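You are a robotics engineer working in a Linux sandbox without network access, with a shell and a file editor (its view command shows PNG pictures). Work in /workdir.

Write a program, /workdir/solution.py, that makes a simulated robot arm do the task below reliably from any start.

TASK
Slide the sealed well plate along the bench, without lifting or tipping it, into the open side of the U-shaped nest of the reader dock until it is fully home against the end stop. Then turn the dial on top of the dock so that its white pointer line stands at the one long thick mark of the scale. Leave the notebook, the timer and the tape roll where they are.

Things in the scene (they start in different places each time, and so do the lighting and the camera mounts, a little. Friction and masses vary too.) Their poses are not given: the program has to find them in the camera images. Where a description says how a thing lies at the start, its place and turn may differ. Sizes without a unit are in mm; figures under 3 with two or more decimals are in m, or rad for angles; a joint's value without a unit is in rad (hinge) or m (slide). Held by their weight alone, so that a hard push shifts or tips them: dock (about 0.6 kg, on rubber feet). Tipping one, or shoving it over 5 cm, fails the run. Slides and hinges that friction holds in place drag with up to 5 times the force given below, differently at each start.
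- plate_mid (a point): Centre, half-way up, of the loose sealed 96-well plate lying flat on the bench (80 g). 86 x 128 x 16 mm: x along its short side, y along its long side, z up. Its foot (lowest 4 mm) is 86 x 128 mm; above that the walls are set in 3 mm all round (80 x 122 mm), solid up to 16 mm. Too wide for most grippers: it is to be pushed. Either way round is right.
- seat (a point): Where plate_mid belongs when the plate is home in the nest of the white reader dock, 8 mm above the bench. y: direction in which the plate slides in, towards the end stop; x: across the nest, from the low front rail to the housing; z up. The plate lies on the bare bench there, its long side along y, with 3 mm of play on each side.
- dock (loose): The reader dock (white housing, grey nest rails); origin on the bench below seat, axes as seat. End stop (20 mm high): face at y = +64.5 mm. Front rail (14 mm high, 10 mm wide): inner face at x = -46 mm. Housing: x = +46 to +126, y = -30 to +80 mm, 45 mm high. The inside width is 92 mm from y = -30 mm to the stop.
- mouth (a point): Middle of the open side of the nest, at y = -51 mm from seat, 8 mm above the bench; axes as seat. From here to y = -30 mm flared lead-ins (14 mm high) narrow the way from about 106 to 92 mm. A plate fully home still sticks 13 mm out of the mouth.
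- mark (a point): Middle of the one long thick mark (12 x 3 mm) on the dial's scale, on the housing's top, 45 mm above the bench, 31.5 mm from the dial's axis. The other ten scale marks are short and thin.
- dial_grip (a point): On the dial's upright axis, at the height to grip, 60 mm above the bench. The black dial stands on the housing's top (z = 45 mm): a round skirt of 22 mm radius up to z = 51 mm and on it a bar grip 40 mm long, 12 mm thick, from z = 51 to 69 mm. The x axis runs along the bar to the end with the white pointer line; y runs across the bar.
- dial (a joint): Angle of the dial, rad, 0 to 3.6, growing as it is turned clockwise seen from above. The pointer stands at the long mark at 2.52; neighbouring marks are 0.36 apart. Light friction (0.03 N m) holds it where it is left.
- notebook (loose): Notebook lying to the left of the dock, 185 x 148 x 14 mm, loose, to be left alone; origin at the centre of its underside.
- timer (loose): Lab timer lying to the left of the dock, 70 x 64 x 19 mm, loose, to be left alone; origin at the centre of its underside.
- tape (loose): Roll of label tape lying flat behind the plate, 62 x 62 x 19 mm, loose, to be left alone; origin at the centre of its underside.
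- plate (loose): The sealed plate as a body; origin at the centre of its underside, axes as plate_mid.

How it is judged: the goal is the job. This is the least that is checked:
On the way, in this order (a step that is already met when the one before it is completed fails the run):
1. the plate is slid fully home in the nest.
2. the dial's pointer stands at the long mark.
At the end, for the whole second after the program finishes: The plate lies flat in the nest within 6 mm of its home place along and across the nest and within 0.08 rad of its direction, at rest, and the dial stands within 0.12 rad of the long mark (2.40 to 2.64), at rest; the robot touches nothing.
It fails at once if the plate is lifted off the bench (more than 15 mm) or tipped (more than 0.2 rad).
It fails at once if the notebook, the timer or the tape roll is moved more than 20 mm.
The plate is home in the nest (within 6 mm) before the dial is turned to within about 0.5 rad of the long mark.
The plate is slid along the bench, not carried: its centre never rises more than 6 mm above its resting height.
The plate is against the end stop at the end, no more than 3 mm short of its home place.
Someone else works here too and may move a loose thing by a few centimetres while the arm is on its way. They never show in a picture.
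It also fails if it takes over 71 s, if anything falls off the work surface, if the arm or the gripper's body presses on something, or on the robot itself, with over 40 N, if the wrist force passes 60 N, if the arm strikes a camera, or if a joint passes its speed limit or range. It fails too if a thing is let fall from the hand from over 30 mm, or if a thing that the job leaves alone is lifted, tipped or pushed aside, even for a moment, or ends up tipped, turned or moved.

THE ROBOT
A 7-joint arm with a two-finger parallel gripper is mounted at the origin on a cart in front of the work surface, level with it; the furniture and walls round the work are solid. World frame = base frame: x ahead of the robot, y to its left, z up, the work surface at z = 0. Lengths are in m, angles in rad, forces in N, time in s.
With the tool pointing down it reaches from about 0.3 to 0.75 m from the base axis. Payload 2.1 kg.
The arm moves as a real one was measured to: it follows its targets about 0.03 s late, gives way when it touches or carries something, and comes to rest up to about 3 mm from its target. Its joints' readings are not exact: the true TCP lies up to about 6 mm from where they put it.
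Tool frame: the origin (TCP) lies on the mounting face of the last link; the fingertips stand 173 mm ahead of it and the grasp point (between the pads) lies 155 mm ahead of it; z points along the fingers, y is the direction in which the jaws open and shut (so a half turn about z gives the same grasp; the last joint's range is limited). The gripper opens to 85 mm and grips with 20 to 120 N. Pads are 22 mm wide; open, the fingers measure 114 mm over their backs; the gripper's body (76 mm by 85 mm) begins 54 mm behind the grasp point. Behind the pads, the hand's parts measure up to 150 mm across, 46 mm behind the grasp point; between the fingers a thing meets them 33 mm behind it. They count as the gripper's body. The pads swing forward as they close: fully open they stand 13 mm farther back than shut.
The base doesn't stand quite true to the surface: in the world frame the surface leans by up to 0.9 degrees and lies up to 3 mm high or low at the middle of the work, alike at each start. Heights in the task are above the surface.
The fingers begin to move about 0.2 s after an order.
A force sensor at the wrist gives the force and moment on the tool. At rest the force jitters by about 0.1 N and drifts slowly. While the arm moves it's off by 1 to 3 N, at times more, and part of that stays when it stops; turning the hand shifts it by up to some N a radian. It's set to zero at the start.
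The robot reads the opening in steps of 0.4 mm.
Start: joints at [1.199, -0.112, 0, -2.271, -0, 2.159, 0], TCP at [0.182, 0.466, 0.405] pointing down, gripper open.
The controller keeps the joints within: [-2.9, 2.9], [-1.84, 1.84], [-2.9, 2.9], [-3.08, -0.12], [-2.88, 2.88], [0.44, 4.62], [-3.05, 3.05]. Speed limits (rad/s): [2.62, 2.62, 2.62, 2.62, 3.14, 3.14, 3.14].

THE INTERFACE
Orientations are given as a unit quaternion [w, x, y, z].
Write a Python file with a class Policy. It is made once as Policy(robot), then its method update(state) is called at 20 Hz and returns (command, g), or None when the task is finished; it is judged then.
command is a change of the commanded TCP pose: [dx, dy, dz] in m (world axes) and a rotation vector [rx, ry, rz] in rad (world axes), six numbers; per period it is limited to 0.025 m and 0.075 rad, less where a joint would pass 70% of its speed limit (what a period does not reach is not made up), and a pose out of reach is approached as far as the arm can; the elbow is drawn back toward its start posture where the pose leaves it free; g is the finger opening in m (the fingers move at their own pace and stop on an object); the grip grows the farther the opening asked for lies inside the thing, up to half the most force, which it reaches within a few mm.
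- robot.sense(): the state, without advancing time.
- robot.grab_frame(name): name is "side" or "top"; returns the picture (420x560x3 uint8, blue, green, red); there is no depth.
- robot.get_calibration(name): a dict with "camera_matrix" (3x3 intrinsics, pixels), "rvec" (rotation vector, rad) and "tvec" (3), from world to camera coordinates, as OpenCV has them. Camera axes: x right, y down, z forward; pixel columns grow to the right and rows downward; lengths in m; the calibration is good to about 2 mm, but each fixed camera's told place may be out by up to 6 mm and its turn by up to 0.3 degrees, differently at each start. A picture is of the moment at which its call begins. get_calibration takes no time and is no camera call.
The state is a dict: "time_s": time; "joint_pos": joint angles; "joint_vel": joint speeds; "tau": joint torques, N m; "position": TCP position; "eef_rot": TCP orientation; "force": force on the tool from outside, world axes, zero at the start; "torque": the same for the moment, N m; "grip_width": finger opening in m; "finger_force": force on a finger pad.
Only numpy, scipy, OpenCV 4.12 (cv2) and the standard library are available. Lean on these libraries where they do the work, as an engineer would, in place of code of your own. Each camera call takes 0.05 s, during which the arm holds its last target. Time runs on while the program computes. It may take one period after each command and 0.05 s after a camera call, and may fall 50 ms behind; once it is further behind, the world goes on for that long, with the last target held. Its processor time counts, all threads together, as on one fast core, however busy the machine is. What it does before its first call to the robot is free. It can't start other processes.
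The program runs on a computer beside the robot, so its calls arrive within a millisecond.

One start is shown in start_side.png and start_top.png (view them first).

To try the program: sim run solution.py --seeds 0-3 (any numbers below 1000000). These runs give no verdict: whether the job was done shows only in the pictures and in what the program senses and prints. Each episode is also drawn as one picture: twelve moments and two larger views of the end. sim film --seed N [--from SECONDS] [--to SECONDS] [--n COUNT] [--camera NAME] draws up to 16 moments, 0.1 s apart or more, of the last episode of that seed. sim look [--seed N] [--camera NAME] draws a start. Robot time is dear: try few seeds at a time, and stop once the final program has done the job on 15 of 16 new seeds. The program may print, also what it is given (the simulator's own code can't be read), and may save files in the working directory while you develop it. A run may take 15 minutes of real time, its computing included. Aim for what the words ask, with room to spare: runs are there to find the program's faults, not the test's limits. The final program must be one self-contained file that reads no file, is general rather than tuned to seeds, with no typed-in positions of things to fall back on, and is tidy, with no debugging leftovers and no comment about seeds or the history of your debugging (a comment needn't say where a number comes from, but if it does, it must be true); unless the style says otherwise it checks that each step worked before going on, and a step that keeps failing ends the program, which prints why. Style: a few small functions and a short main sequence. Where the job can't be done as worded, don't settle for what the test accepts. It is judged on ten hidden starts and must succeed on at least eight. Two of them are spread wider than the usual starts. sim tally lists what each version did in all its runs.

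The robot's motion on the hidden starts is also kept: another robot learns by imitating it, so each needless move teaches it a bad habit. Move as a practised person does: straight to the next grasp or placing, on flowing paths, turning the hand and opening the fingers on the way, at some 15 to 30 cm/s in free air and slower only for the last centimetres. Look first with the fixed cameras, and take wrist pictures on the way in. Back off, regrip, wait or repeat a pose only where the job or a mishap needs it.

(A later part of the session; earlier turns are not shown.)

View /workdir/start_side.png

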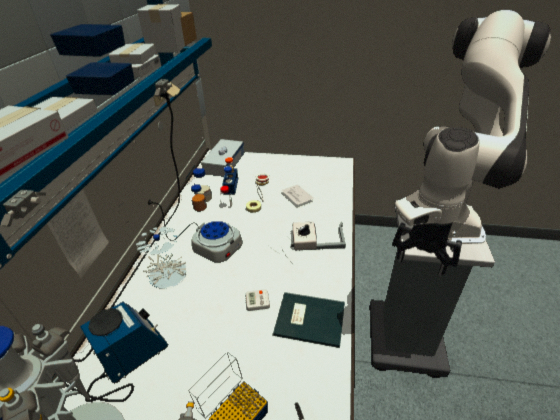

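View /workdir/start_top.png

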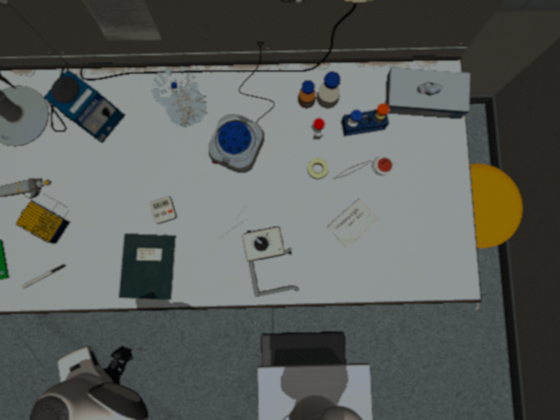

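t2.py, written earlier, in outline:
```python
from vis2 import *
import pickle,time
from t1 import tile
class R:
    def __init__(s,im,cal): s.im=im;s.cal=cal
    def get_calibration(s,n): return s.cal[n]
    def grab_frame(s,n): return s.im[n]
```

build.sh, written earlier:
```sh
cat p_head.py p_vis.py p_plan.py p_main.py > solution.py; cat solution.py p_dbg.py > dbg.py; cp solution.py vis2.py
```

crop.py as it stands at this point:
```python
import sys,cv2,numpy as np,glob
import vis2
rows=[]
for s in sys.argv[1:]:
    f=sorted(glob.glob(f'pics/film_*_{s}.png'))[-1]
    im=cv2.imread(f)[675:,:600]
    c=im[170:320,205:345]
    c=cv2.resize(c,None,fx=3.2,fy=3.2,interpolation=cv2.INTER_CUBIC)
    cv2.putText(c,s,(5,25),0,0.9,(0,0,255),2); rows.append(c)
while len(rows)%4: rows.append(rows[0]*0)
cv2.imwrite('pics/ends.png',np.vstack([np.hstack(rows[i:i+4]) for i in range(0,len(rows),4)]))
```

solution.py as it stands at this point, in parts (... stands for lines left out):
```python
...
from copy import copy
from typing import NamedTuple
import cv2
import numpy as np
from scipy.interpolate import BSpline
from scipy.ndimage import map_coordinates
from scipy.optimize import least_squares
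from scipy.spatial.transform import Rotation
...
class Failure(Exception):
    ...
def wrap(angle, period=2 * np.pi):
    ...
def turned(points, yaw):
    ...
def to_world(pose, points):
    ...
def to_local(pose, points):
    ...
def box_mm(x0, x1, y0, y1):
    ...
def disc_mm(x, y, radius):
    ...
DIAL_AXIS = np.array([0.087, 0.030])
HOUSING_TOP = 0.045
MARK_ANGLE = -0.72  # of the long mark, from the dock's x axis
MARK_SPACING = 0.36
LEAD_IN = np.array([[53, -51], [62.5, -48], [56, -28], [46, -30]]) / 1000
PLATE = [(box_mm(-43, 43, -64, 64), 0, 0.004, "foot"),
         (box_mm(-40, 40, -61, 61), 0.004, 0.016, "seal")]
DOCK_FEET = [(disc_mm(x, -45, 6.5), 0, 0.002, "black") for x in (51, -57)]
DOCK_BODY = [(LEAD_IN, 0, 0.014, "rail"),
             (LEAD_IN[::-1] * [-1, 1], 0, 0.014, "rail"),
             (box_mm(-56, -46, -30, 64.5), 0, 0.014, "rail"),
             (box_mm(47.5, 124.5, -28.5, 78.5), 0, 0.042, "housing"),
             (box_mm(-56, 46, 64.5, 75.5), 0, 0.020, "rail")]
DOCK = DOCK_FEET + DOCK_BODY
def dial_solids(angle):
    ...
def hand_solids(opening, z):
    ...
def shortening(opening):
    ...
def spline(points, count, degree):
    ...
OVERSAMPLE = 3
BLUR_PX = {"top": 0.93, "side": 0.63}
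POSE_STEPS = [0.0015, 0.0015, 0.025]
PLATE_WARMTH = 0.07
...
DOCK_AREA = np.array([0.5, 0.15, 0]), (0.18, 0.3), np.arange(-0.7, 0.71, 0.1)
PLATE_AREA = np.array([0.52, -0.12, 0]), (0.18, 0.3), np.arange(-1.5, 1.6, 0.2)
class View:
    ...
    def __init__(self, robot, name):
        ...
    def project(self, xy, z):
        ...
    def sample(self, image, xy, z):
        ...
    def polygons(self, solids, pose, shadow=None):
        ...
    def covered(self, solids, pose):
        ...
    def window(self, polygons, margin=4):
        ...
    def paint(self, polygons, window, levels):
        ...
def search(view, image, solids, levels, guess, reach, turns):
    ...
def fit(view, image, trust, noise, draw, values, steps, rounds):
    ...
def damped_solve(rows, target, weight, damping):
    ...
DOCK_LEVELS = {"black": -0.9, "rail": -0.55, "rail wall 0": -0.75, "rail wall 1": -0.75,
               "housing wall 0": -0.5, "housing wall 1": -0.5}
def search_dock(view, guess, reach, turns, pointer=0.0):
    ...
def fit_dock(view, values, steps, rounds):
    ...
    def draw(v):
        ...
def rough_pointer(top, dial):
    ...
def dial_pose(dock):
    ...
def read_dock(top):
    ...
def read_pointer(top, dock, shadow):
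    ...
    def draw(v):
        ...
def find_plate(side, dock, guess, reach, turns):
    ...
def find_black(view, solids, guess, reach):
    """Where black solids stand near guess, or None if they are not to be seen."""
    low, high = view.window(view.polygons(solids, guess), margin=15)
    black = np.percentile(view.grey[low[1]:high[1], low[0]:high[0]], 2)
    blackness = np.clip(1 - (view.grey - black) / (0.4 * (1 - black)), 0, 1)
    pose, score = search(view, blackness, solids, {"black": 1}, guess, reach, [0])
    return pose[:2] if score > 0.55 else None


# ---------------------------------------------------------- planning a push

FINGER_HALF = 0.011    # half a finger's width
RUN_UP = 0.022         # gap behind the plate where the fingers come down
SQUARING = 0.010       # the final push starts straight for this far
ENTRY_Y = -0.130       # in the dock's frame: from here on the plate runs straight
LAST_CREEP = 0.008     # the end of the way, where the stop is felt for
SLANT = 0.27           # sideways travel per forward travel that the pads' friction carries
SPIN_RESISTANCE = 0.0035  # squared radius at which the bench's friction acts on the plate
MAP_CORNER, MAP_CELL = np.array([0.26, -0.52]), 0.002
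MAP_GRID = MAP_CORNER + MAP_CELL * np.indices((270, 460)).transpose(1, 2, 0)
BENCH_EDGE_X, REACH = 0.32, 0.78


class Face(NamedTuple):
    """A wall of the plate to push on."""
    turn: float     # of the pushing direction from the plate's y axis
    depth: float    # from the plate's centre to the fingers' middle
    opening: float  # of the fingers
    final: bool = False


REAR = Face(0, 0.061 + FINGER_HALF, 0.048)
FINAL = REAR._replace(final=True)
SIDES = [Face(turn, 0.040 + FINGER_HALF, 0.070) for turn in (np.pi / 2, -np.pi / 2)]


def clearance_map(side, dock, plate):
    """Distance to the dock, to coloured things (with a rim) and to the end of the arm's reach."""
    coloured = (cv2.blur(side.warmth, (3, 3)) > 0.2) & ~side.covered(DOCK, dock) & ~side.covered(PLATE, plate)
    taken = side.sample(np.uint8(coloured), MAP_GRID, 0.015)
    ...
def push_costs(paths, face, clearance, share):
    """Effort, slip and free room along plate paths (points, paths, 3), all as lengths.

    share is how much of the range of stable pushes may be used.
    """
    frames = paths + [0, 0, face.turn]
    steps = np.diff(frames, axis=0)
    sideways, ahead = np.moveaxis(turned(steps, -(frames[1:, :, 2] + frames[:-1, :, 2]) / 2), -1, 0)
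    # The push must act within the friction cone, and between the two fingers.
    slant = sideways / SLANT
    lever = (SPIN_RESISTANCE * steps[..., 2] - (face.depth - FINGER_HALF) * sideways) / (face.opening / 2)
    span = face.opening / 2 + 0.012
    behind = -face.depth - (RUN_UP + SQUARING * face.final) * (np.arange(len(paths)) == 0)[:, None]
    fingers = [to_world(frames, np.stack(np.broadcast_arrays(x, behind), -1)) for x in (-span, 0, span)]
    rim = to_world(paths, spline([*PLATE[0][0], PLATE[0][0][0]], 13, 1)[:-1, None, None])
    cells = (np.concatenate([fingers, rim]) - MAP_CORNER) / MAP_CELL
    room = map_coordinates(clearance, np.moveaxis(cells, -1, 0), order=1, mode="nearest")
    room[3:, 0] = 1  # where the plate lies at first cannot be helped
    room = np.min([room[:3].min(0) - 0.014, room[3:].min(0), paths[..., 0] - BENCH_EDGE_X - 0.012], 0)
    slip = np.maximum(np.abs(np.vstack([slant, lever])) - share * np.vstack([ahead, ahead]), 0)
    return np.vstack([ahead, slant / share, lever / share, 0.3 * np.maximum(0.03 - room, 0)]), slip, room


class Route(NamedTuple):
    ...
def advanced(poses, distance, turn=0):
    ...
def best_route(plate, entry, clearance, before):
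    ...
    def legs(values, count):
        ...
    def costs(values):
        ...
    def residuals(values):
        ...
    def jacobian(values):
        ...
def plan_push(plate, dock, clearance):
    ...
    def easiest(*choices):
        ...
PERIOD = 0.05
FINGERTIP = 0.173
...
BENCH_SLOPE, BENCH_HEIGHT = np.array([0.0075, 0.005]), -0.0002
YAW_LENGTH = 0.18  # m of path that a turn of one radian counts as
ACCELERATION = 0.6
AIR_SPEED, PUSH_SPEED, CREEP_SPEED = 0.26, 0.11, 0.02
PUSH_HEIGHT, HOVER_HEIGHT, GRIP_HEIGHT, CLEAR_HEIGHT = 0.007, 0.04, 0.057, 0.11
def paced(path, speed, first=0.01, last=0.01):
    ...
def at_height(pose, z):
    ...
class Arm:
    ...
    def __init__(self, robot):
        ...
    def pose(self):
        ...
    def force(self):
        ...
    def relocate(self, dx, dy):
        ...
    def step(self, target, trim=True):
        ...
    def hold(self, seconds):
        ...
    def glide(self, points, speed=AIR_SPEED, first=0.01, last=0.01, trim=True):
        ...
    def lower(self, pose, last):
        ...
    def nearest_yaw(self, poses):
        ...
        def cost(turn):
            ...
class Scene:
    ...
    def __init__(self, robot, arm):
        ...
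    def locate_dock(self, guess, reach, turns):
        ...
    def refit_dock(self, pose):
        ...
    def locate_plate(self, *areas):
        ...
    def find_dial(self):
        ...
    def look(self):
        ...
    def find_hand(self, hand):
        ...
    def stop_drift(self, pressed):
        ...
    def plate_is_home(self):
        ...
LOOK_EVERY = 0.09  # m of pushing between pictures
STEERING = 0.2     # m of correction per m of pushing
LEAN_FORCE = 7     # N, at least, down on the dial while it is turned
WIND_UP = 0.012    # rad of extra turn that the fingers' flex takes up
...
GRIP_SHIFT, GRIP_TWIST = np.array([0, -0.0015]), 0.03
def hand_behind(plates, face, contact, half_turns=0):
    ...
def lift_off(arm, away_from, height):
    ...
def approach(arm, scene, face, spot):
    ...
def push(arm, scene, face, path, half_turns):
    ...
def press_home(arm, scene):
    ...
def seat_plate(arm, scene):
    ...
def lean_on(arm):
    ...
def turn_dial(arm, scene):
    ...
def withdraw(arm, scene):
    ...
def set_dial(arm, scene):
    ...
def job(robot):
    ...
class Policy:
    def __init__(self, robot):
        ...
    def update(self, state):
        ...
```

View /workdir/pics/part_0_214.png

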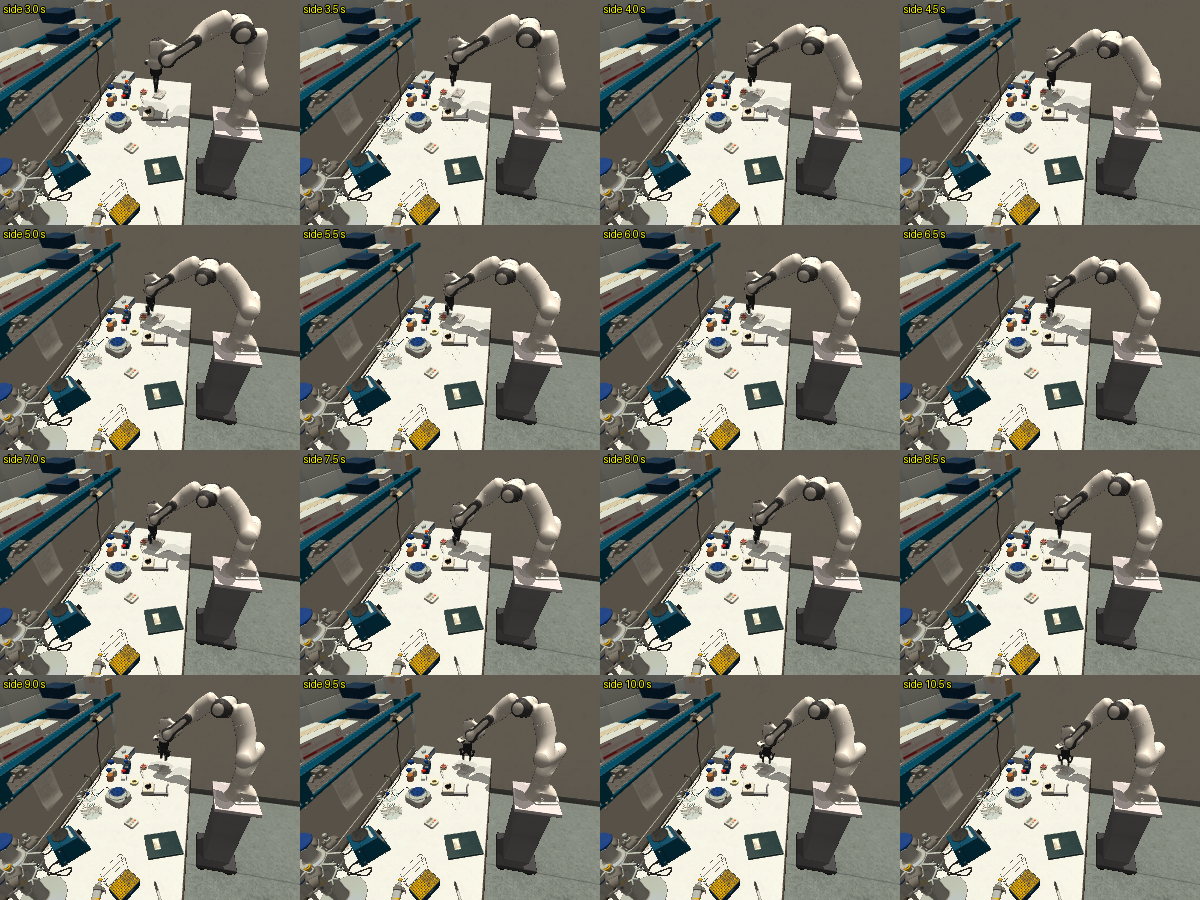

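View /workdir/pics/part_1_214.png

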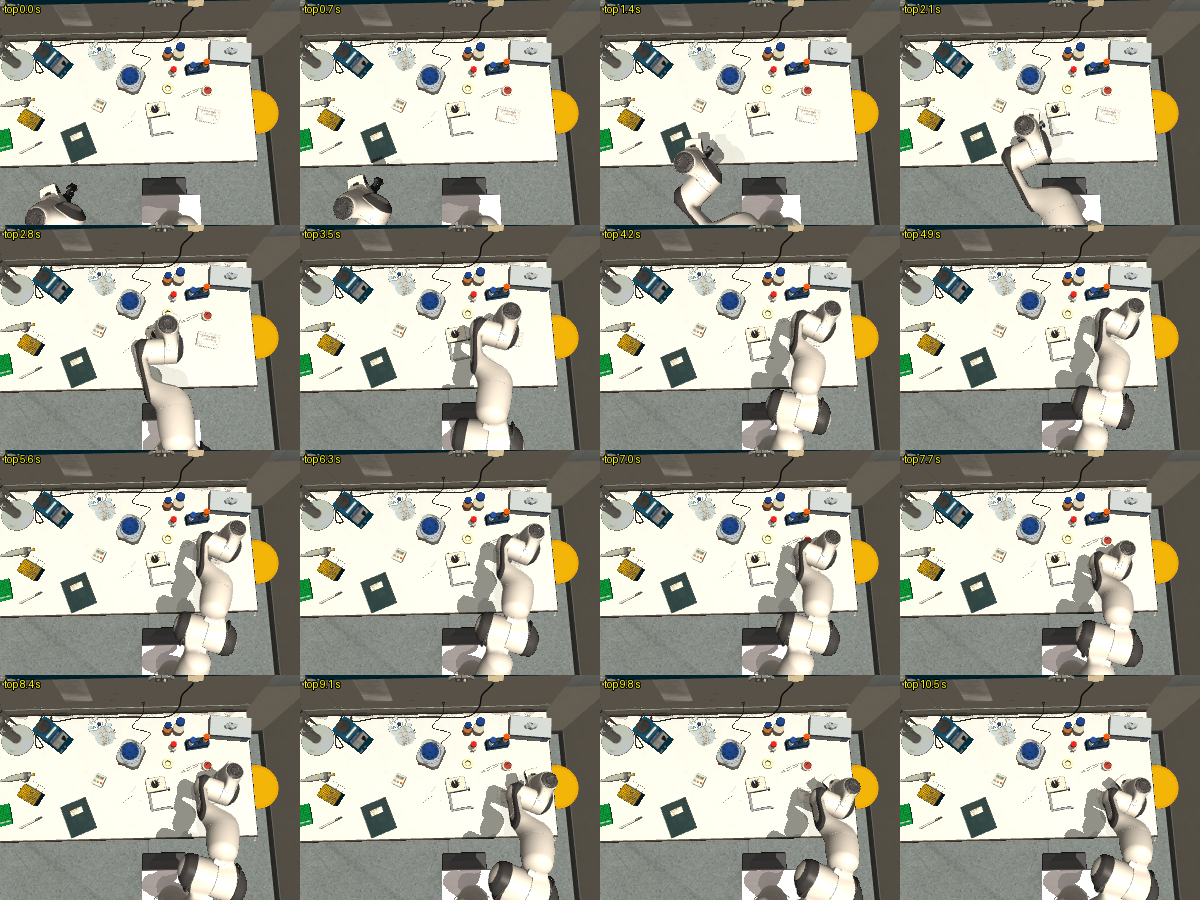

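```bash
cd /workdir && mv data/r*.pk old/; sim run dbg.py --seeds 214; cat > a24.py <<'E'
from t2 import *
import sys,glob
G=pickle.load(open(glob.glob('data/r*.pk')[0],'rb')); F=G['frames']
vw=lambda k:View(R({F[k][0]:F[k][2]},G['cal']),F[k][0])
for t,s,p,tg,o in G['steps']:
    if 4.2<s['time_s']<7.3: print(t,'%.2f'%s['time_s'],np.round(s['force'],1),np.round(s['torque'],2),(p*1e3).round(1),((tg-p)*1e3).round(1))
X,Y=np.meshgrid(np.arange(.80,.42,-.0008),np.arange(-.1,-.48,-.0008),indexing='ij'); g=np.stack([X,Y],-1)
L=[cv2.remap(F[0][2],vw(0).project(g,.015),None,cv2.INTER_CUBIC),cv2.remap(F[1][2],vw(1).project(g,.015),None,cv2.INTER_CUBIC)]
for k,h,pl,d,ptr,o in G['notes'][:4]:
    im=cv2.remap(F[k][2],vw(k).project(g,.015),None,cv2.INTER_CUBIC)
    px=lambda p:np.int32(np.c_[(-.1-p[:,1])/.0008,(.8-p[:,0])/.0008])
    c=clearance_map(vw(k),d,pl); cc=map_coordinates(c,np.moveaxis((g-MAP_CORNER)/MAP_CELL,-1,0),order=1)
    im[np.abs(cc)<.0008]=(255,0,0)
    cv2.polylines(im,[px(to_world(pl,PLATE[0][0]))],True,(0,0,255))
    for sg in(-1,1): cv2.polylines(im,[px(to_world(h[[0,1,3]],box_mm(-11,11,sg*o*500,sg*(o*500+14))))],True,(0,160,0))
    L.append(im)
tile(L,'pics/b.png',3,1)
E
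python3 a24.py
```

View /workdir/pics/b.png

```text
seed 214: ran (22.85 s, 0.3 s of it while the program computed)
  peaks (forces smoothed over 0.04 s; joint_speed as a share of its limit): {'wrist_N': 11.61, 'joint_speed': 0.45}; upsets: ['plate was moved 24 mm at 3.2 s']
  printed:
         look approach True dplate [ 13. -20.  -1.] inhand [-54.  -19.2] indock [  18.6 -282.2] -0.363 doff -2.6 93ms
       4.36 approach False off [0.2 3.5 0. ] 
    things lie otherwise than planned: planning again
         look approach True dplate [  1.  -0. -14.] inhand [71.5 -1.9] indock [  19.7 -282.8] -0.377 doff 2.1 58ms
       5.40 approach True off [2.4 3.5 0. ] 
       7.05 push True off [2.4 3.5 0. ] -1.5707963267948966
         look approach True dplate [ -1.   3. -12.] inhand [ 1.6 96.3] indock [  46.4 -292. ] 0.01 doff -2.4 74ms
       8.95 approach True off [-0.1  3.5  0. ] 
         look push True dplate [ 1. -7. 10.] inhand [-0.9 68.2] indock [  35.6 -234.1] 0.317 doff -1.4 90ms
         look push True dplate [ 2. -2. 16.] inhand [-3.3 68.3] indock [   5.5 -150.1] 0.094 doff 2.6 91ms
         look push True dplate [ 2. -2. -7.] inhand [-2.1 68.5] indock [  1.7 -99.2] -0.007 doff 0.5 90ms
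      12.95 push True off [1.5 3.5 0. ] 0
         look press_home True dplate [  2.  -1. -59.] inhand [ 0.  64.8] indock [ 1.5 -1.1] -0.059 doff -0.3 90ms
      13.70 press_home True off [ 1.2 -2.2  0. ] 
      18.20 turn_dial True off [ 1.2 -2.2  0. ] 
      19.60 withdraw None off [ 1.2 -2.2  0. ] 
         look  True dplate [-0. -0. 37.] inhand [130.7 -25.2] indock [ 1.1 -1.3] -0.021 doff 3.1 72ms
    the pointer is seen -0.014 rad past the long mark
    the end stop drew +0.2 mm away from the plate meanwhile
    done: the plate is home and the dial is set
    data/r4626.pk
seed 214 drawn, picture: /workdir/pics/film_65_214.png
1 run
approach 4.21 [-0.4  1.1 -0.1] [ 0.04 -0.05 -0.  ] [ 659.1 -236.    47.2 -208.3] [-0.1 -1.2  0.8 -5.9]
approach 4.26 [ 0.5  1.1 -1. ] [ 0.07 -0.07 -0.01] [ 659.9 -235.1   42.3 -209.3] [-0.8 -2.3  0.9 -5.4]
approach 4.45 [ 0.4  0.2 -0.5] [ 0.06 -0.06 -0.01] [ 658.3 -235.7   39.5 -210.5] [-1.9 -1.8  0.5 -4.3]
approach 4.50 [ 0.4  0.1 -0.4] [ 0.03 -0.08 -0.  ] [ 658.6 -236.1   40.4 -210.6] [-3.1 -1.3  0.2 -4.3]
approach 4.55 [ 1.2  0.3 -0.4] [ 0.05 -0.14  0.  ] [ 658.1 -236.1   41.2 -210.1] [-4.8 -1.2  0.7 -4.8]
approach 4.60 [ 1.2  1.  -0.6] [ 0.07 -0.15 -0.  ] [ 655.8 -235.6   42.1 -210.5] [-5.9 -1.3  1.7 -4.4]
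approach 4.65 [ 1.5  0.9 -1. ] [ 0.09 -0.14  0.  ] [ 651.7 -235.3   43.6 -211. ] [-6.5 -1.2  2.5 -3.9]
approach 4.70 [1.2 0.2 0.2] [ 0.08 -0.15 -0.01] [ 646.5 -235.3   46.4 -211.5] [-7.3 -0.6  2.6 -3.5]
approach 4.75 [ 1.2 -0.1  0.2] [ 0.05 -0.14  0.01] [ 639.9 -235.3   50.  -212.8] [-8.1  0.   2.  -2.1]
approach 4.80 [ 1.7 -0.1  1.2] [ 0.05 -0.16 -0.  ] [ 631.7 -235.    53.9 -214.4] [-8.7  0.4  0.9 -0.6]
approach 4.85 [2.9 0.9 1.8] [ 0.04 -0.14 -0.01] [ 621.8 -234.2   57.6 -215.4] [-9.3  0.6 -0.3  0.4]
approach 4.90 [ 2.3  0.3 -0.1] [ 0.05 -0.15 -0.  ] [ 610.6 -233.    60.4 -215.4] [-9.9  0.5 -1.5  0.3]
approach 4.95 [1.8 0.9 0.5] [ 0.07 -0.13 -0.01] [ 597.9 -231.6   61.7 -215.3] [-9.7  0.2 -2.7  0.2]
approach 5.00 [3.  1.1 0.7] [ 0.08 -0.08 -0.  ] [ 584.5 -230.2   61.4 -215.5] [-8.5 -0.1 -3.7  0.3]
approach 5.05 [-0.5  1.4 -0. ] [ 0.06 -0.02  0.  ] [ 571.2 -229.    59.4 -215.6] [-6.2 -0.3 -4.   0.4]
approach 5.10 [-0.9  0.1  1.7] [ 0.07  0.04 -0.01] [ 559.2 -228.    55.9 -215.7] [-3.7 -0.4 -3.5  0.4]
approach 5.15 [-1.  -0.1  0.7] [ 0.07  0.07 -0.01] [ 549.5 -227.3   51.8 -215.6] [-1.9 -0.5 -2.4  0.3]
approach 5.20 [-0.7 -0.   0.2] [ 0.07  0.04 -0.01] [ 542.1 -226.6   47.6 -215.4] [-1.  -0.6 -1.2  0.1]
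approach 5.25 [ 0.1  0.7 -0.8] [ 0.08  0.01 -0.01] [ 536.8 -226.    43.8 -215.1] [-0.9 -0.7 -0.1 -0.2]
approach 5.30 [ 0.1  0.7 -0.8] [ 0.08 -0.01 -0.01] [ 533.1 -225.4   41.  -215. ] [-1.  -1.   0.6 -0.4]
 5.40 [-0.4  0.6 -0.9] [ 0.09  0.01 -0.01] [ 530.9 -224.9   38.3 -214.8] [ 0.7 -1.2  1.7 -0.6]
 5.45 [0.7 0.5 0.1] [ 0.04 -0.03 -0.  ] [ 530.6 -225.    38.3 -214.9] [ 0.9 -1.1 -1.  -1.9]
 5.50 [0.8 0.2 0.8] [ 0.06 -0.07  0.  ] [ 530.8 -224.7   37.9 -214.9] [ 0.6 -1.3 -4.1 -3.6]
 5.55 [0.6 0.  0.5] [ 0.07 -0.07 -0.01] [ 530.8 -224.2   35.9 -216.1] [ 0.6 -1.7 -5.7 -4.1]
 5.60 [ 0.3 -0.6  1. ] [ 0.08 -0.06 -0.  ] [ 530.5 -223.9   32.  -218.1] [ 0.8 -1.9 -5.3 -3.6]
 5.65 [0.4 0.  0.5] [ 0.08 -0.04 -0.  ] [ 530.1 -224.    26.8 -219.8] [ 1.1 -1.7 -3.7 -3.4]
 5.70 [ 0.4  0.5 -0.3] [ 0.07 -0.04 -0.01] [ 529.9 -224.3   21.4 -221.4] [ 1.3 -1.4 -1.8 -3.2]
 5.75 [ 0.8  0.3 -0.1] [ 0.07 -0.04 -0.  ] [ 529.9 -224.6   16.7 -223. ] [ 1.2 -1.1 -0.6 -3. ]
 5.80 [ 0.4  0.4 -0.3] [ 0.06 -0.05 -0.01] [ 530.1 -224.7   13.  -224.4] [ 0.9 -0.9 -0.5 -2.8]
 5.85 [0.9 0.4 0.2] [ 0.07 -0.07  0.01] [ 530.4 -224.6   10.2 -225.7] [ 0.6 -0.9 -1.2 -2.4]
 5.90 [0.1 0.5 0.2] [ 0.06 -0.06 -0.02] [ 530.6 -224.5    7.7 -226.7] [ 0.4 -1.  -2.3 -2.3]
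 5.95 [0.4 0.9 0.7] [ 0.07 -0.07 -0.01] [ 530.5 -224.4    5.  -227.4] [ 0.4 -1.1 -3.  -2.1]
push 6.00 [0.9 0.5 0.3] [ 0.06 -0.07  0.  ] [ 530.4 -224.5    1.9 -227.8] [ 0.5 -1.  -2.2 -1.8]
push 6.05 [-0.1  1.  -0.9] [ 0.1   0.01 -0.  ] [ 530.7 -224.8   -0.8 -227.9] [ 2.3 -1.5  0.6 -1.7]
push 6.10 [-1.   1.1 -1.3] [ 0.12  0.1  -0.01] [ 532.6 -225.6   -2.  -227.9] [ 3.9 -1.5  1.8 -1.6]
push 6.15 [-2.7  0.9 -1.2] [ 0.07  0.04 -0.01] [ 537.  -226.9   -1.5 -228.1] [ 4.5 -1.2  1.2 -1.5]
push 6.20 [-1.  -0.6 -0.6] [ 0.06 -0.02 -0.01] [ 542.9 -228.2   -0.  -227.9] [ 3.9 -1.1 -0.3 -1.6]
push 6.25 [0.5 0.4 0.5] [ 0.06 -0.09 -0.  ] [ 548.9 -229.2    1.3 -228. ] [ 2.1 -1.1 -1.5 -1.6]
push 6.30 [1.8 0.5 0.2] [ 0.06 -0.19  0.  ] [ 553.7 -230.     1.7 -223.6] [-0.7 -1.4 -2.   4. ]
push 6.35 [2.2 1.2 1.4] [ 0.08 -0.1  -0.  ] [ 556.2 -231.1    1.2 -204.6] [-2.1 -2.3 -1.5 11.7]
push 6.40 [1.2 0.6 0. ] [ 0.12 -0.08 -0.01] [ 556.9 -232.8    0.2 -173.1] [-1.5 -3.  -0.5 12.2]
push 6.45 [-0.2  1.9 -0.4] [ 0.16  0.   -0.01] [ 556.7 -235.2   -0.6 -141.1] [ 0.2 -2.9  0.3 12.5]
push 6.50 [ 0.6  0.6 -1.8] [ 0.13  0.06 -0.02] [ 557.1 -238.5   -0.8 -111.6] [ 1.8 -1.9  0.5 11.8]
push 6.55 [-0.6  0.9 -1.2] [ 0.05  0.04 -0.01] [ 558.5 -242.1   -0.4  -84.4] [ 2.4 -0.5  0.1 12.3]
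push 6.60 [-0.4  0.2  0.6] [ 0.01  0.05 -0.  ] [ 560.7 -244.9    0.1  -56.9] [ 2.3  0.3 -0.4 12.5]
push 6.65 [-0.1 -0.5 -0.3] [ 0.03  0.02 -0.02] [ 563.2 -246.8    0.4  -29.2] [ 1.9  0.1 -0.7 12.4]
push 6.70 [0.6 1.  0.2] [ 0.05  0.07 -0.01] [ 566.  -248.     0.5   -1.3] [ 1.3 -0.6 -0.7 12.3]
push 6.75 [0.4 0.2 0.3] [ 0.07  0.04 -0.01] [ 568.7 -249.2    0.3   26.4] [ 0.9 -1.3 -0.6 12.3]
push 6.80 [ 0.4 -0.5  0.4] [ 0.1   0.05 -0.01] [ 571.1 -250.7    0.1   53.9] [ 0.8 -1.7 -0.4 12.4]
push 6.85 [0.2 0.7 0.6] [ 0.1   0.04 -0.01] [ 573.3 -252.5   -0.    81.4] [ 1.  -1.7 -0.2 12.6]
push 6.90 [0.4 0.8 0.4] [ 0.1   0.06 -0.01] [ 575.4 -254.6   -0.1  108.7] [ 1.3 -1.3 -0.1 12.9]
push 6.95 [-0.4  0.8 -1.2] [ 0.08  0.05 -0.  ] [ 577.5 -256.6   -0.1  133.5] [ 1.2 -0.7 -0.1 11.2]
push 7.00 [0.3 0.5 0.1] [0.05 0.02 0.  ] [ 579.6 -258.3   -0.1  151.8] [ 0.6  0.1 -0.1  8.7]
approach 7.05 [-0.  -0.3  0.8] [ 0.05  0.03 -0.01] [ 581.1 -259.4   -0.2  162.8] [-0.1  0.7 -0.   6.4]
approach 7.10 [ 0.7  0.1 -0.4] [ 0.02 -0.04  0.01] [ 581.8 -259.7   -0.2  166. ] [-1.5  1.   0.9  3.2]
approach 7.15 [ 0.7  0.  -0.5] [ 0.07 -0.04 -0.  ] [ 581.7 -259.7    0.2  166.1] [-2.5  0.8  2.9  3. ]
approach 7.20 [ 1.3  0.5 -1.3] [ 0.06 -0.06 -0.02] [ 581.4 -259.7    1.8  166.3] [-3.3  0.6  5.3  2.9]
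approach 7.25 [ 0.9  0.  -0.7] [ 0.08 -0.05 -0.  ] [ 580.5 -259.8    5.4  166.2] [-3.4  0.5  7.2  2.9]
```

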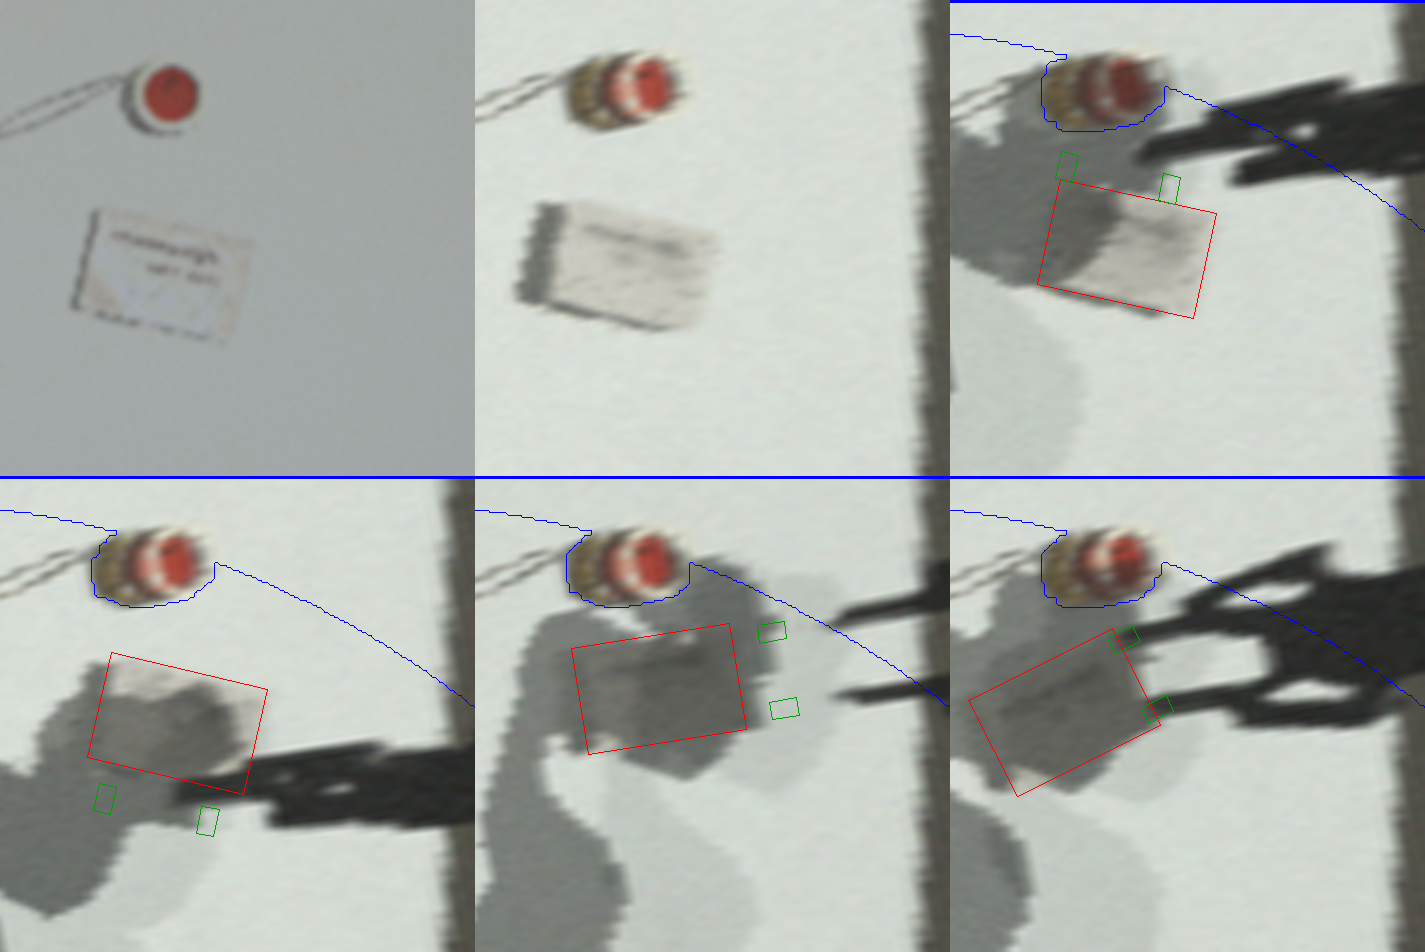

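```bash
cd /workdir && cat t4.py; cat > a25.py <<'E'
from t2 import *
import sys,glob
G=pickle.load(open(glob.glob('data/r*.pk')[0],'rb')); F=G['frames']
vw=lambda k:View(R({F[k][0]:F[k][2]},G['cal']),F[k][0])
k,h,pl,d,ptr,o=G['notes'][0]
c=clearance_map(vw(k),d,pl)
for dx in (-.016,-.012,-.008,-.004,-.002,0,.002):
    p=pl+[dx,0,0]; y=to_local(d,p[:2])[1]; entry=advanced(d,np.clip(y+.07,ENTRY_Y,ENTRY_Y+.03))
    print(dx,[(round(r.slip*1e3,1),round(r.room*1e3,1),round(r.cost*1e3,1)) for r in (best_route(p,entry,c,b) for b in ([],[SIDES[0]],[SIDES[1]]))])
E
python3 a25.py | sed 's/np.float64//g'
```

```text
import os; os.environ['OMP_NUM_THREADS']='1'
from t2 import *
import collections
from multiprocessing import Pool
res=pickle.load(open('data/start.pk','rb')); V={}
for s in range(16):
    d=pickle.load(open(f'data/s{s:02d}.pkl','rb')); V[s]=View(R({'side':d['side'][0]},{'side':d['side_cal']}),'side')
def run(pl,dock,side,rng):
    seq=[];o=[]; cl=clearance_map(side,dock,find_plate(side,dock,*PLATE_AREA))
    for i in range(6):
        try: face,path=plan_push(pl,dock,cl)
        except Failure: seq.append('FAIL');break
        seq.append(round(face.turn/1.57)); o.append(np.r_[to_local(dock,pl[:2]),pl[2]-dock[2]].round(3).tolist())
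        if face.final:break
        pl=path[-1]+rng.normal(size=3)*[.002,.002,.015]
    return seq,o
def one(i):
    rng=np.random.default_rng(i); s=rng.integers(16); dock=res[s][1][:3]
    if i<16: s=i; dock=res[s][1][:3]; pl=res[s][2]
    elif i<500: pl=np.array([rng.uniform(.39,.61),rng.uniform(-.3,.03),rng.uniform(-.8,.8)])
    else: pl=np.r_[to_world(dock,[rng.choice([-1,1])*rng.uniform(.007,.02),-.115]),dock[2]+rng.normal()*.03]
    if i<500 and to_local(dock,to_world(pl,PLATE[0][0]))[:,1].max()>-.06: return None
    return (i,s,*run(pl,dock,V[s],rng),pl)
with Pool(4) as p: Rr=[r for r in p.map(one,range(540)) if r]
print(collections.Counter(str(r[2]) for r in Rr if r[0]<500)); print(collections.Counter(str(r[2]) for r in Rr if r[0]>=500))
for r in Rr:
    if r[0]>=500: continue
    if r[0]<16 or len(r[2])>2 or 'FAIL' in r[2]: print(*r) if r[0]>=16 else print(r[2],end='')
for f in('7349','2747'):
    G=pickle.load(open(f'data/r{f}.pk','rb'))
    for k,h,pl,dock,*_ in G['notes']: print(f,run(pl,dock,View(R({'side':G['frames'][k][2]},G['cal']),'side'),np.random.default_rng(0)))

L=[]
for i,s,seq,o,pl in Rr:
    if 'FAIL' in seq and i<500:
        d=pickle.load(open(f'data/s{s:02d}.pkl','rb')); top=View(R({'top':d['top'][0]},{'top':d['top_cal']}),'top'); dock=res[s][1][:3]
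        g=np.mgrid[.8:.35:-.0015,.3:-.4:-.0015].transpose(1,2,0); im=top.sample(d['top'][0],g,.015); cl=clearance_map(V[s],dock,res[s][2])
        m=map_coordinates(cl,np.moveaxis((g-MAP_CORNER)/MAP_CELL,-1,0),order=1); im[np.abs(m)<.002]=(255,0,0)
        f=lambda p:np.int32(np.c_[.3-p[:,1],.8-p[:,0]]/.0015); cv2.polylines(im,[f(to_world(pl,PLATE[0][0]))],True,(0,0,255),2); L.append(im)
if L: tile(L,'pics/a.png',4,1)
-0.016 [((0.1), (17.6), (1.5)), ((0.0), (15.9), (0.8)), ((0.6), (15.2), (1.8))]
-0.012 [((0.1), (17.6), (1.6)), ((0.0), (11.9), (0.8)), ((9.9), (17.6), (9.7))]
-0.008 [((0.2), (17.6), (2.1)), ((0.0), (7.9), (0.8)), ((0.8), (6.2), (2.4))]
-0.004 [((34.6), (17.6), (87.5)), ((0.1), (3.9), (1.3)), ((4.5), (5.6), (19.9))]
-0.002 [((7.1), (17.6), (7.1)), ((0.1), (1.9), (2.2)), ((5.6), (4.5), (130.8))]
0 [((6.1), (17.6), (6.2)), ((0.0), (-0.1), (3.6)), ((2.7), (5.6), (3.6))]
0.002 [((10.1), (16.3), (11.9)), ((0.0), (-2.1), (5.6)), ((3.8), (5.5), (4.4))]
```

```bash
cd /workdir && sed -i '/^for f in(.7349/,+2d' t4.py && python3 t4.py | head -2; cp solution.py solution_prev.py; python3 - <<'E'
def sub(f,a,b):
    s=open(f).read(); assert s.count(a)==1,(f,a,s.count(a)); open(f,'w').write(s.replace(a,b))
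sub('p_plan.py','''RUN_UP = 0.022         # gap behind the plate where the fingers come down
''','''FINGER_ROOM = 0.019    # kept free round a finger's middle
''')
sub('p_plan.py','''    opening: float  # of the fingers
''','''    opening: float  # of the fingers
    run_up: float   # gap behind the wall where the fingers come down
''')
sub('p_plan.py','0.061 + FINGER_HALF, 0.048)','0.061 + FINGER_HALF, 0.048, 0.022)')
sub('p_plan.py','0.040 + FINGER_HALF, 0.070)','0.040 + FINGER_HALF, 0.070, 0.015)')
sub('p_plan.py','(RUN_UP + SQUARING','(face.run_up + SQUARING')
sub('p_plan.py','room[:3].min(0) - 0.014','room[:3].min(0) - FINGER_ROOM')
s=open('p_main.py').read().replace('RUN_UP','face.run_up'); open('p_main.py','w').write(s)
E
sh build.sh; grep -n "run_up\|RUN_UP" solution.py; python3 t4.py | head -2;  python3 a25.py | sed 's/np.float64//g'
```

```text
Counter({'[0]': 268, '[1, 0]': 116, '[-1, 0]': 70, '[0, 1, 0]': 7, "['FAIL']": 5, "[-1, 'FAIL']": 1, '[1, 0, -1, 0]': 1})
Counter({'[-1, 0]': 17, '[1, 0]': 13, '[-1, 1, 0]': 2, '[1, -1, 0]': 2, '[1, 1, 0]': 2, '[1, 1, -1, 0]': 1, '[-1, -1, 0]': 1, "[1, 'FAIL']": 1, '[1, -1, 1, 0]': 1})
335:    run_up: float   # gap behind the wall where the fingers come down
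370:    behind = -face.depth - (face.run_up + SQUARING * face.final) * (np.arange(len(paths)) == 0)[:, None]
666:    path = np.vstack([np.linspace(advanced(path[0], -face.run_up, face.turn), path[0], 8)[:-1], path])
671:    looks = np.searchsorted(along, marks[marks > face.run_up + 0.012]) if face.final else []
674:        if along[i] > face.run_up:
719:        hands = hand_behind(path, face, [0, face.depth + face.run_up])
727:        spot = hand_behind(scene.plate, face, [0, face.depth + face.run_up], half_turns)
Counter({'[0]': 268, '[1, 0]': 116, '[-1, 0]': 70, '[0, 1, 0]': 8, "['FAIL']": 3, "[-1, 'FAIL']": 1, '[1, 0, 1, 0]': 1, '[0, 1, 1, -1, 0]': 1})
Counter({'[-1, 0]': 14, '[1, 0]': 12, '[-1, -1, 0]': 3, '[-1, 1, 0]': 2, '[1, 1, 0]': 2, '[1, -1, 0]': 2, '[1, 1, -1, 0]': 1, '[-1, 1, -1, 0]': 1, '[1, -1, -1, -1, 1, 0]': 1, "[-1, -1, 'FAIL']": 1, "['FAIL']": 1})
-0.016 [((0.1), (17.6), (1.5)), ((0.0), (17.6), (0.8)), ((0.6), (11.7), (1.9))]
-0.012 [((0.1), (17.6), (1.6)), ((0.0), (13.7), (0.8)), ((0.7), (6.0), (2.1))]
-0.008 [((0.2), (17.6), (2.1)), ((0.0), (9.7), (0.8)), ((1.0), (5.9), (2.5))]
-0.004 [((34.6), (17.6), (87.5)), ((0.0), (5.7), (0.9)), ((4.5), (5.5), (20.8))]
-0.002 [((7.1), (17.6), (7.2)), ((0.0), (3.7), (1.2)), ((17.1), (-4.0), (263.7))]
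0 [((6.0), (12.9), (6.1)), ((0.0), (1.7), (2.2)), ((4.0), (5.4), (4.2))]
0.002 [((10.1), (11.3), (11.9)), ((0.0), (-0.3), (3.7)), ((5.3), (5.0), (5.3))]
```

```bash
cd /workdir && rm solution_prev.py; md5sum solution.py; sim run solution.py --seeds 214,216,217,218,219 | grep -v drawn
```

```text
e061f3ea752528bab6df704aaf61633e  solution.py
seed 214: ran (19.57 s, 0.32 s of it while the program computed)
  peaks (forces smoothed over 0.04 s; joint_speed as a share of its limit): {'wrist_N': 11.57, 'joint_speed': 0.45}; upsets: ['plate was moved 24 mm at 3.2 s']
  printed:
    things lie otherwise than planned: planning again
    the pointer is seen -0.009 rad past the long mark
    the end stop drew -0.0 mm away from the plate meanwhile
    done: the plate is home and the dial is set
seed 216: ran (16.14 s, 0.14 s of it while the program computed)
  peaks (forces smoothed over 0.04 s; joint_speed as a share of its limit): {'wrist_N': 11.3, 'joint_speed': 0.42}; upsets: ['plate was moved 17 mm at 2.4 s']
  printed:
    things lie otherwise than planned: planning again
    the pointer is seen -0.010 rad past the long mark
    the end stop drew -0.3 mm away from the plate meanwhile
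    done: the plate is home and the dial is set
seed 217: ran (15.78 s, 0.18 s of it while the program computed)
  peaks (forces smoothed over 0.04 s; joint_speed as a share of its limit): {'wrist_N': 14.5, 'joint_speed': 0.36}
  printed:
    the pointer is seen -0.011 rad past the long mark
    the end stop drew -0.7 mm away from the plate meanwhile
    done: the plate is home and the dial is set
seed 218: ran (17.14 s, 0.14 s of it while the program computed)
  peaks (forces smoothed over 0.04 s; joint_speed as a share of its limit): {'wrist_N': 12.37, 'joint_speed': 0.44}; upsets: ['plate was moved 30 mm at 2.5 s']
  printed:
    things lie otherwise than planned: planning again
    the pointer is seen +0.007 rad past the long mark
    the end stop drew -0.8 mm away from the plate meanwhile
    done: the plate is home and the dial is set
seed 219: ran (18.22 s, 0.42 s of it while the program computed)
  peaks (forces smoothed over 0.04 s; joint_speed as a share of its limit): {'wrist_N': 11.33, 'joint_speed': 0.46}; upsets: ['plate was moved 19 mm at 2.6 s']
  printed:
    things lie otherwise than planned: planning again
    the pointer is seen +0.029 rad past the long mark
    the end stop drew -0.6 mm away from the plate meanwhile
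    done: the plate is home and the dial is set
5 run
```

```bash
cd /workdir && sim run solution.py --seeds 220-223 | grep -v drawn; sed -i 's/c=im\[170:320,205:345\]/c=im[170:320,215:365]/' crop.py; python3 crop.py 216 217 218 219 220 221 222 223
```

View /workdir/pics/ends.png

```text
seed 220: ran (16.87 s, 0.17 s of it while the program computed)
  peaks (forces smoothed over 0.04 s; joint_speed as a share of its limit): {'wrist_N': 11.88, 'joint_speed': 0.46}
  printed:
    the pointer is seen -0.041 rad past the long mark
    the end stop drew -0.4 mm away from the plate meanwhile
    done: the plate is home and the dial is set
seed 221: ran (16.92 s, 0.12 s of it while the program computed)
  peaks (forces smoothed over 0.04 s; joint_speed as a share of its limit): {'wrist_N': 10.71, 'joint_speed': 0.4}; upsets: ['plate was moved 17 mm at 2.6 s']
  printed:
    things lie otherwise than planned: planning again
    the pointer is seen +0.010 rad past the long mark
    the end stop drew -0.5 mm away from the plate meanwhile
    done: the plate is home and the dial is set
seed 222: ran (18.6 s, 0.2 s of it while the program computed)
  peaks (forces smoothed over 0.04 s; joint_speed as a share of its limit): {'wrist_N': 11.4, 'joint_speed': 0.42}; upsets: ['plate was moved 31 mm at 3.2 s']
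  printed:
    things lie otherwise than planned: planning again
    the pointer is seen -0.006 rad past the long mark
    the end stop drew -1.3 mm away from the plate meanwhile
    done: the plate is home and the dial is set
seed 223: ran (23.8 s, 0.25 s of it while the program computed)
  peaks (forces smoothed over 0.04 s; joint_speed as a share of its limit): {'wrist_N': 11.02, 'joint_speed': 0.46}; upsets: ['plate was moved 23 mm at 3.1 s']
  printed:
    things lie otherwise than planned: planning again
    the pointer is seen +0.019 rad past the long mark
    the end stop drew +3.9 mm away from the plate meanwhile
    done: the plate is home and the dial is set
4 run
```

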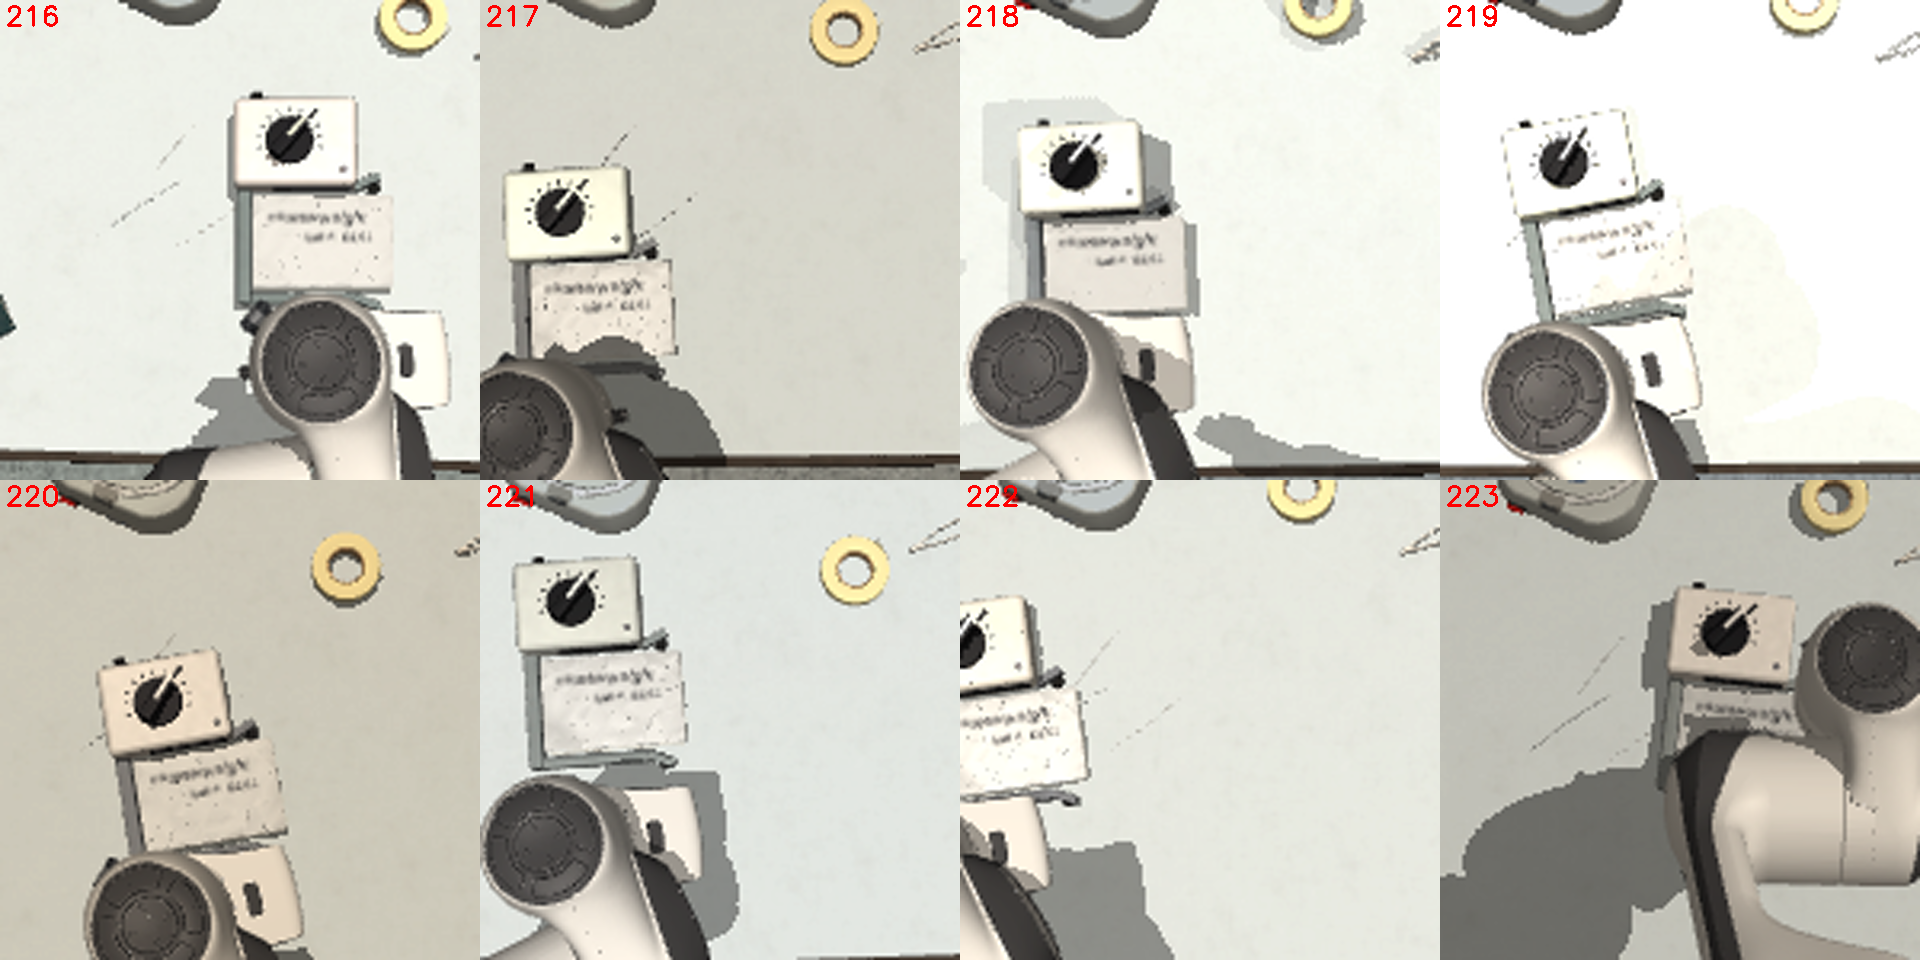

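```bash
cd /workdir && sim film --seed 223 --from 0 --to 20.3 --n 2 --camera top; sim film --seed 223 --from 12 --to 23.5 --n 16 --camera top; python3 -c "
import cv2,glob
for f in glob.glob('pics/part_*223.png'): print(f,cv2.imread(f).shape)"
```

```text
picture: /workdir/pics/part_2_223.png
picture: /workdir/pics/part_3_223.png
pics/part_2_223.png (450, 1200, 3)
pics/part_3_223.png (900, 1200, 3)
```

View /workdir/pics/part_2_223.png

View /workdir/pics/part_3_223.png

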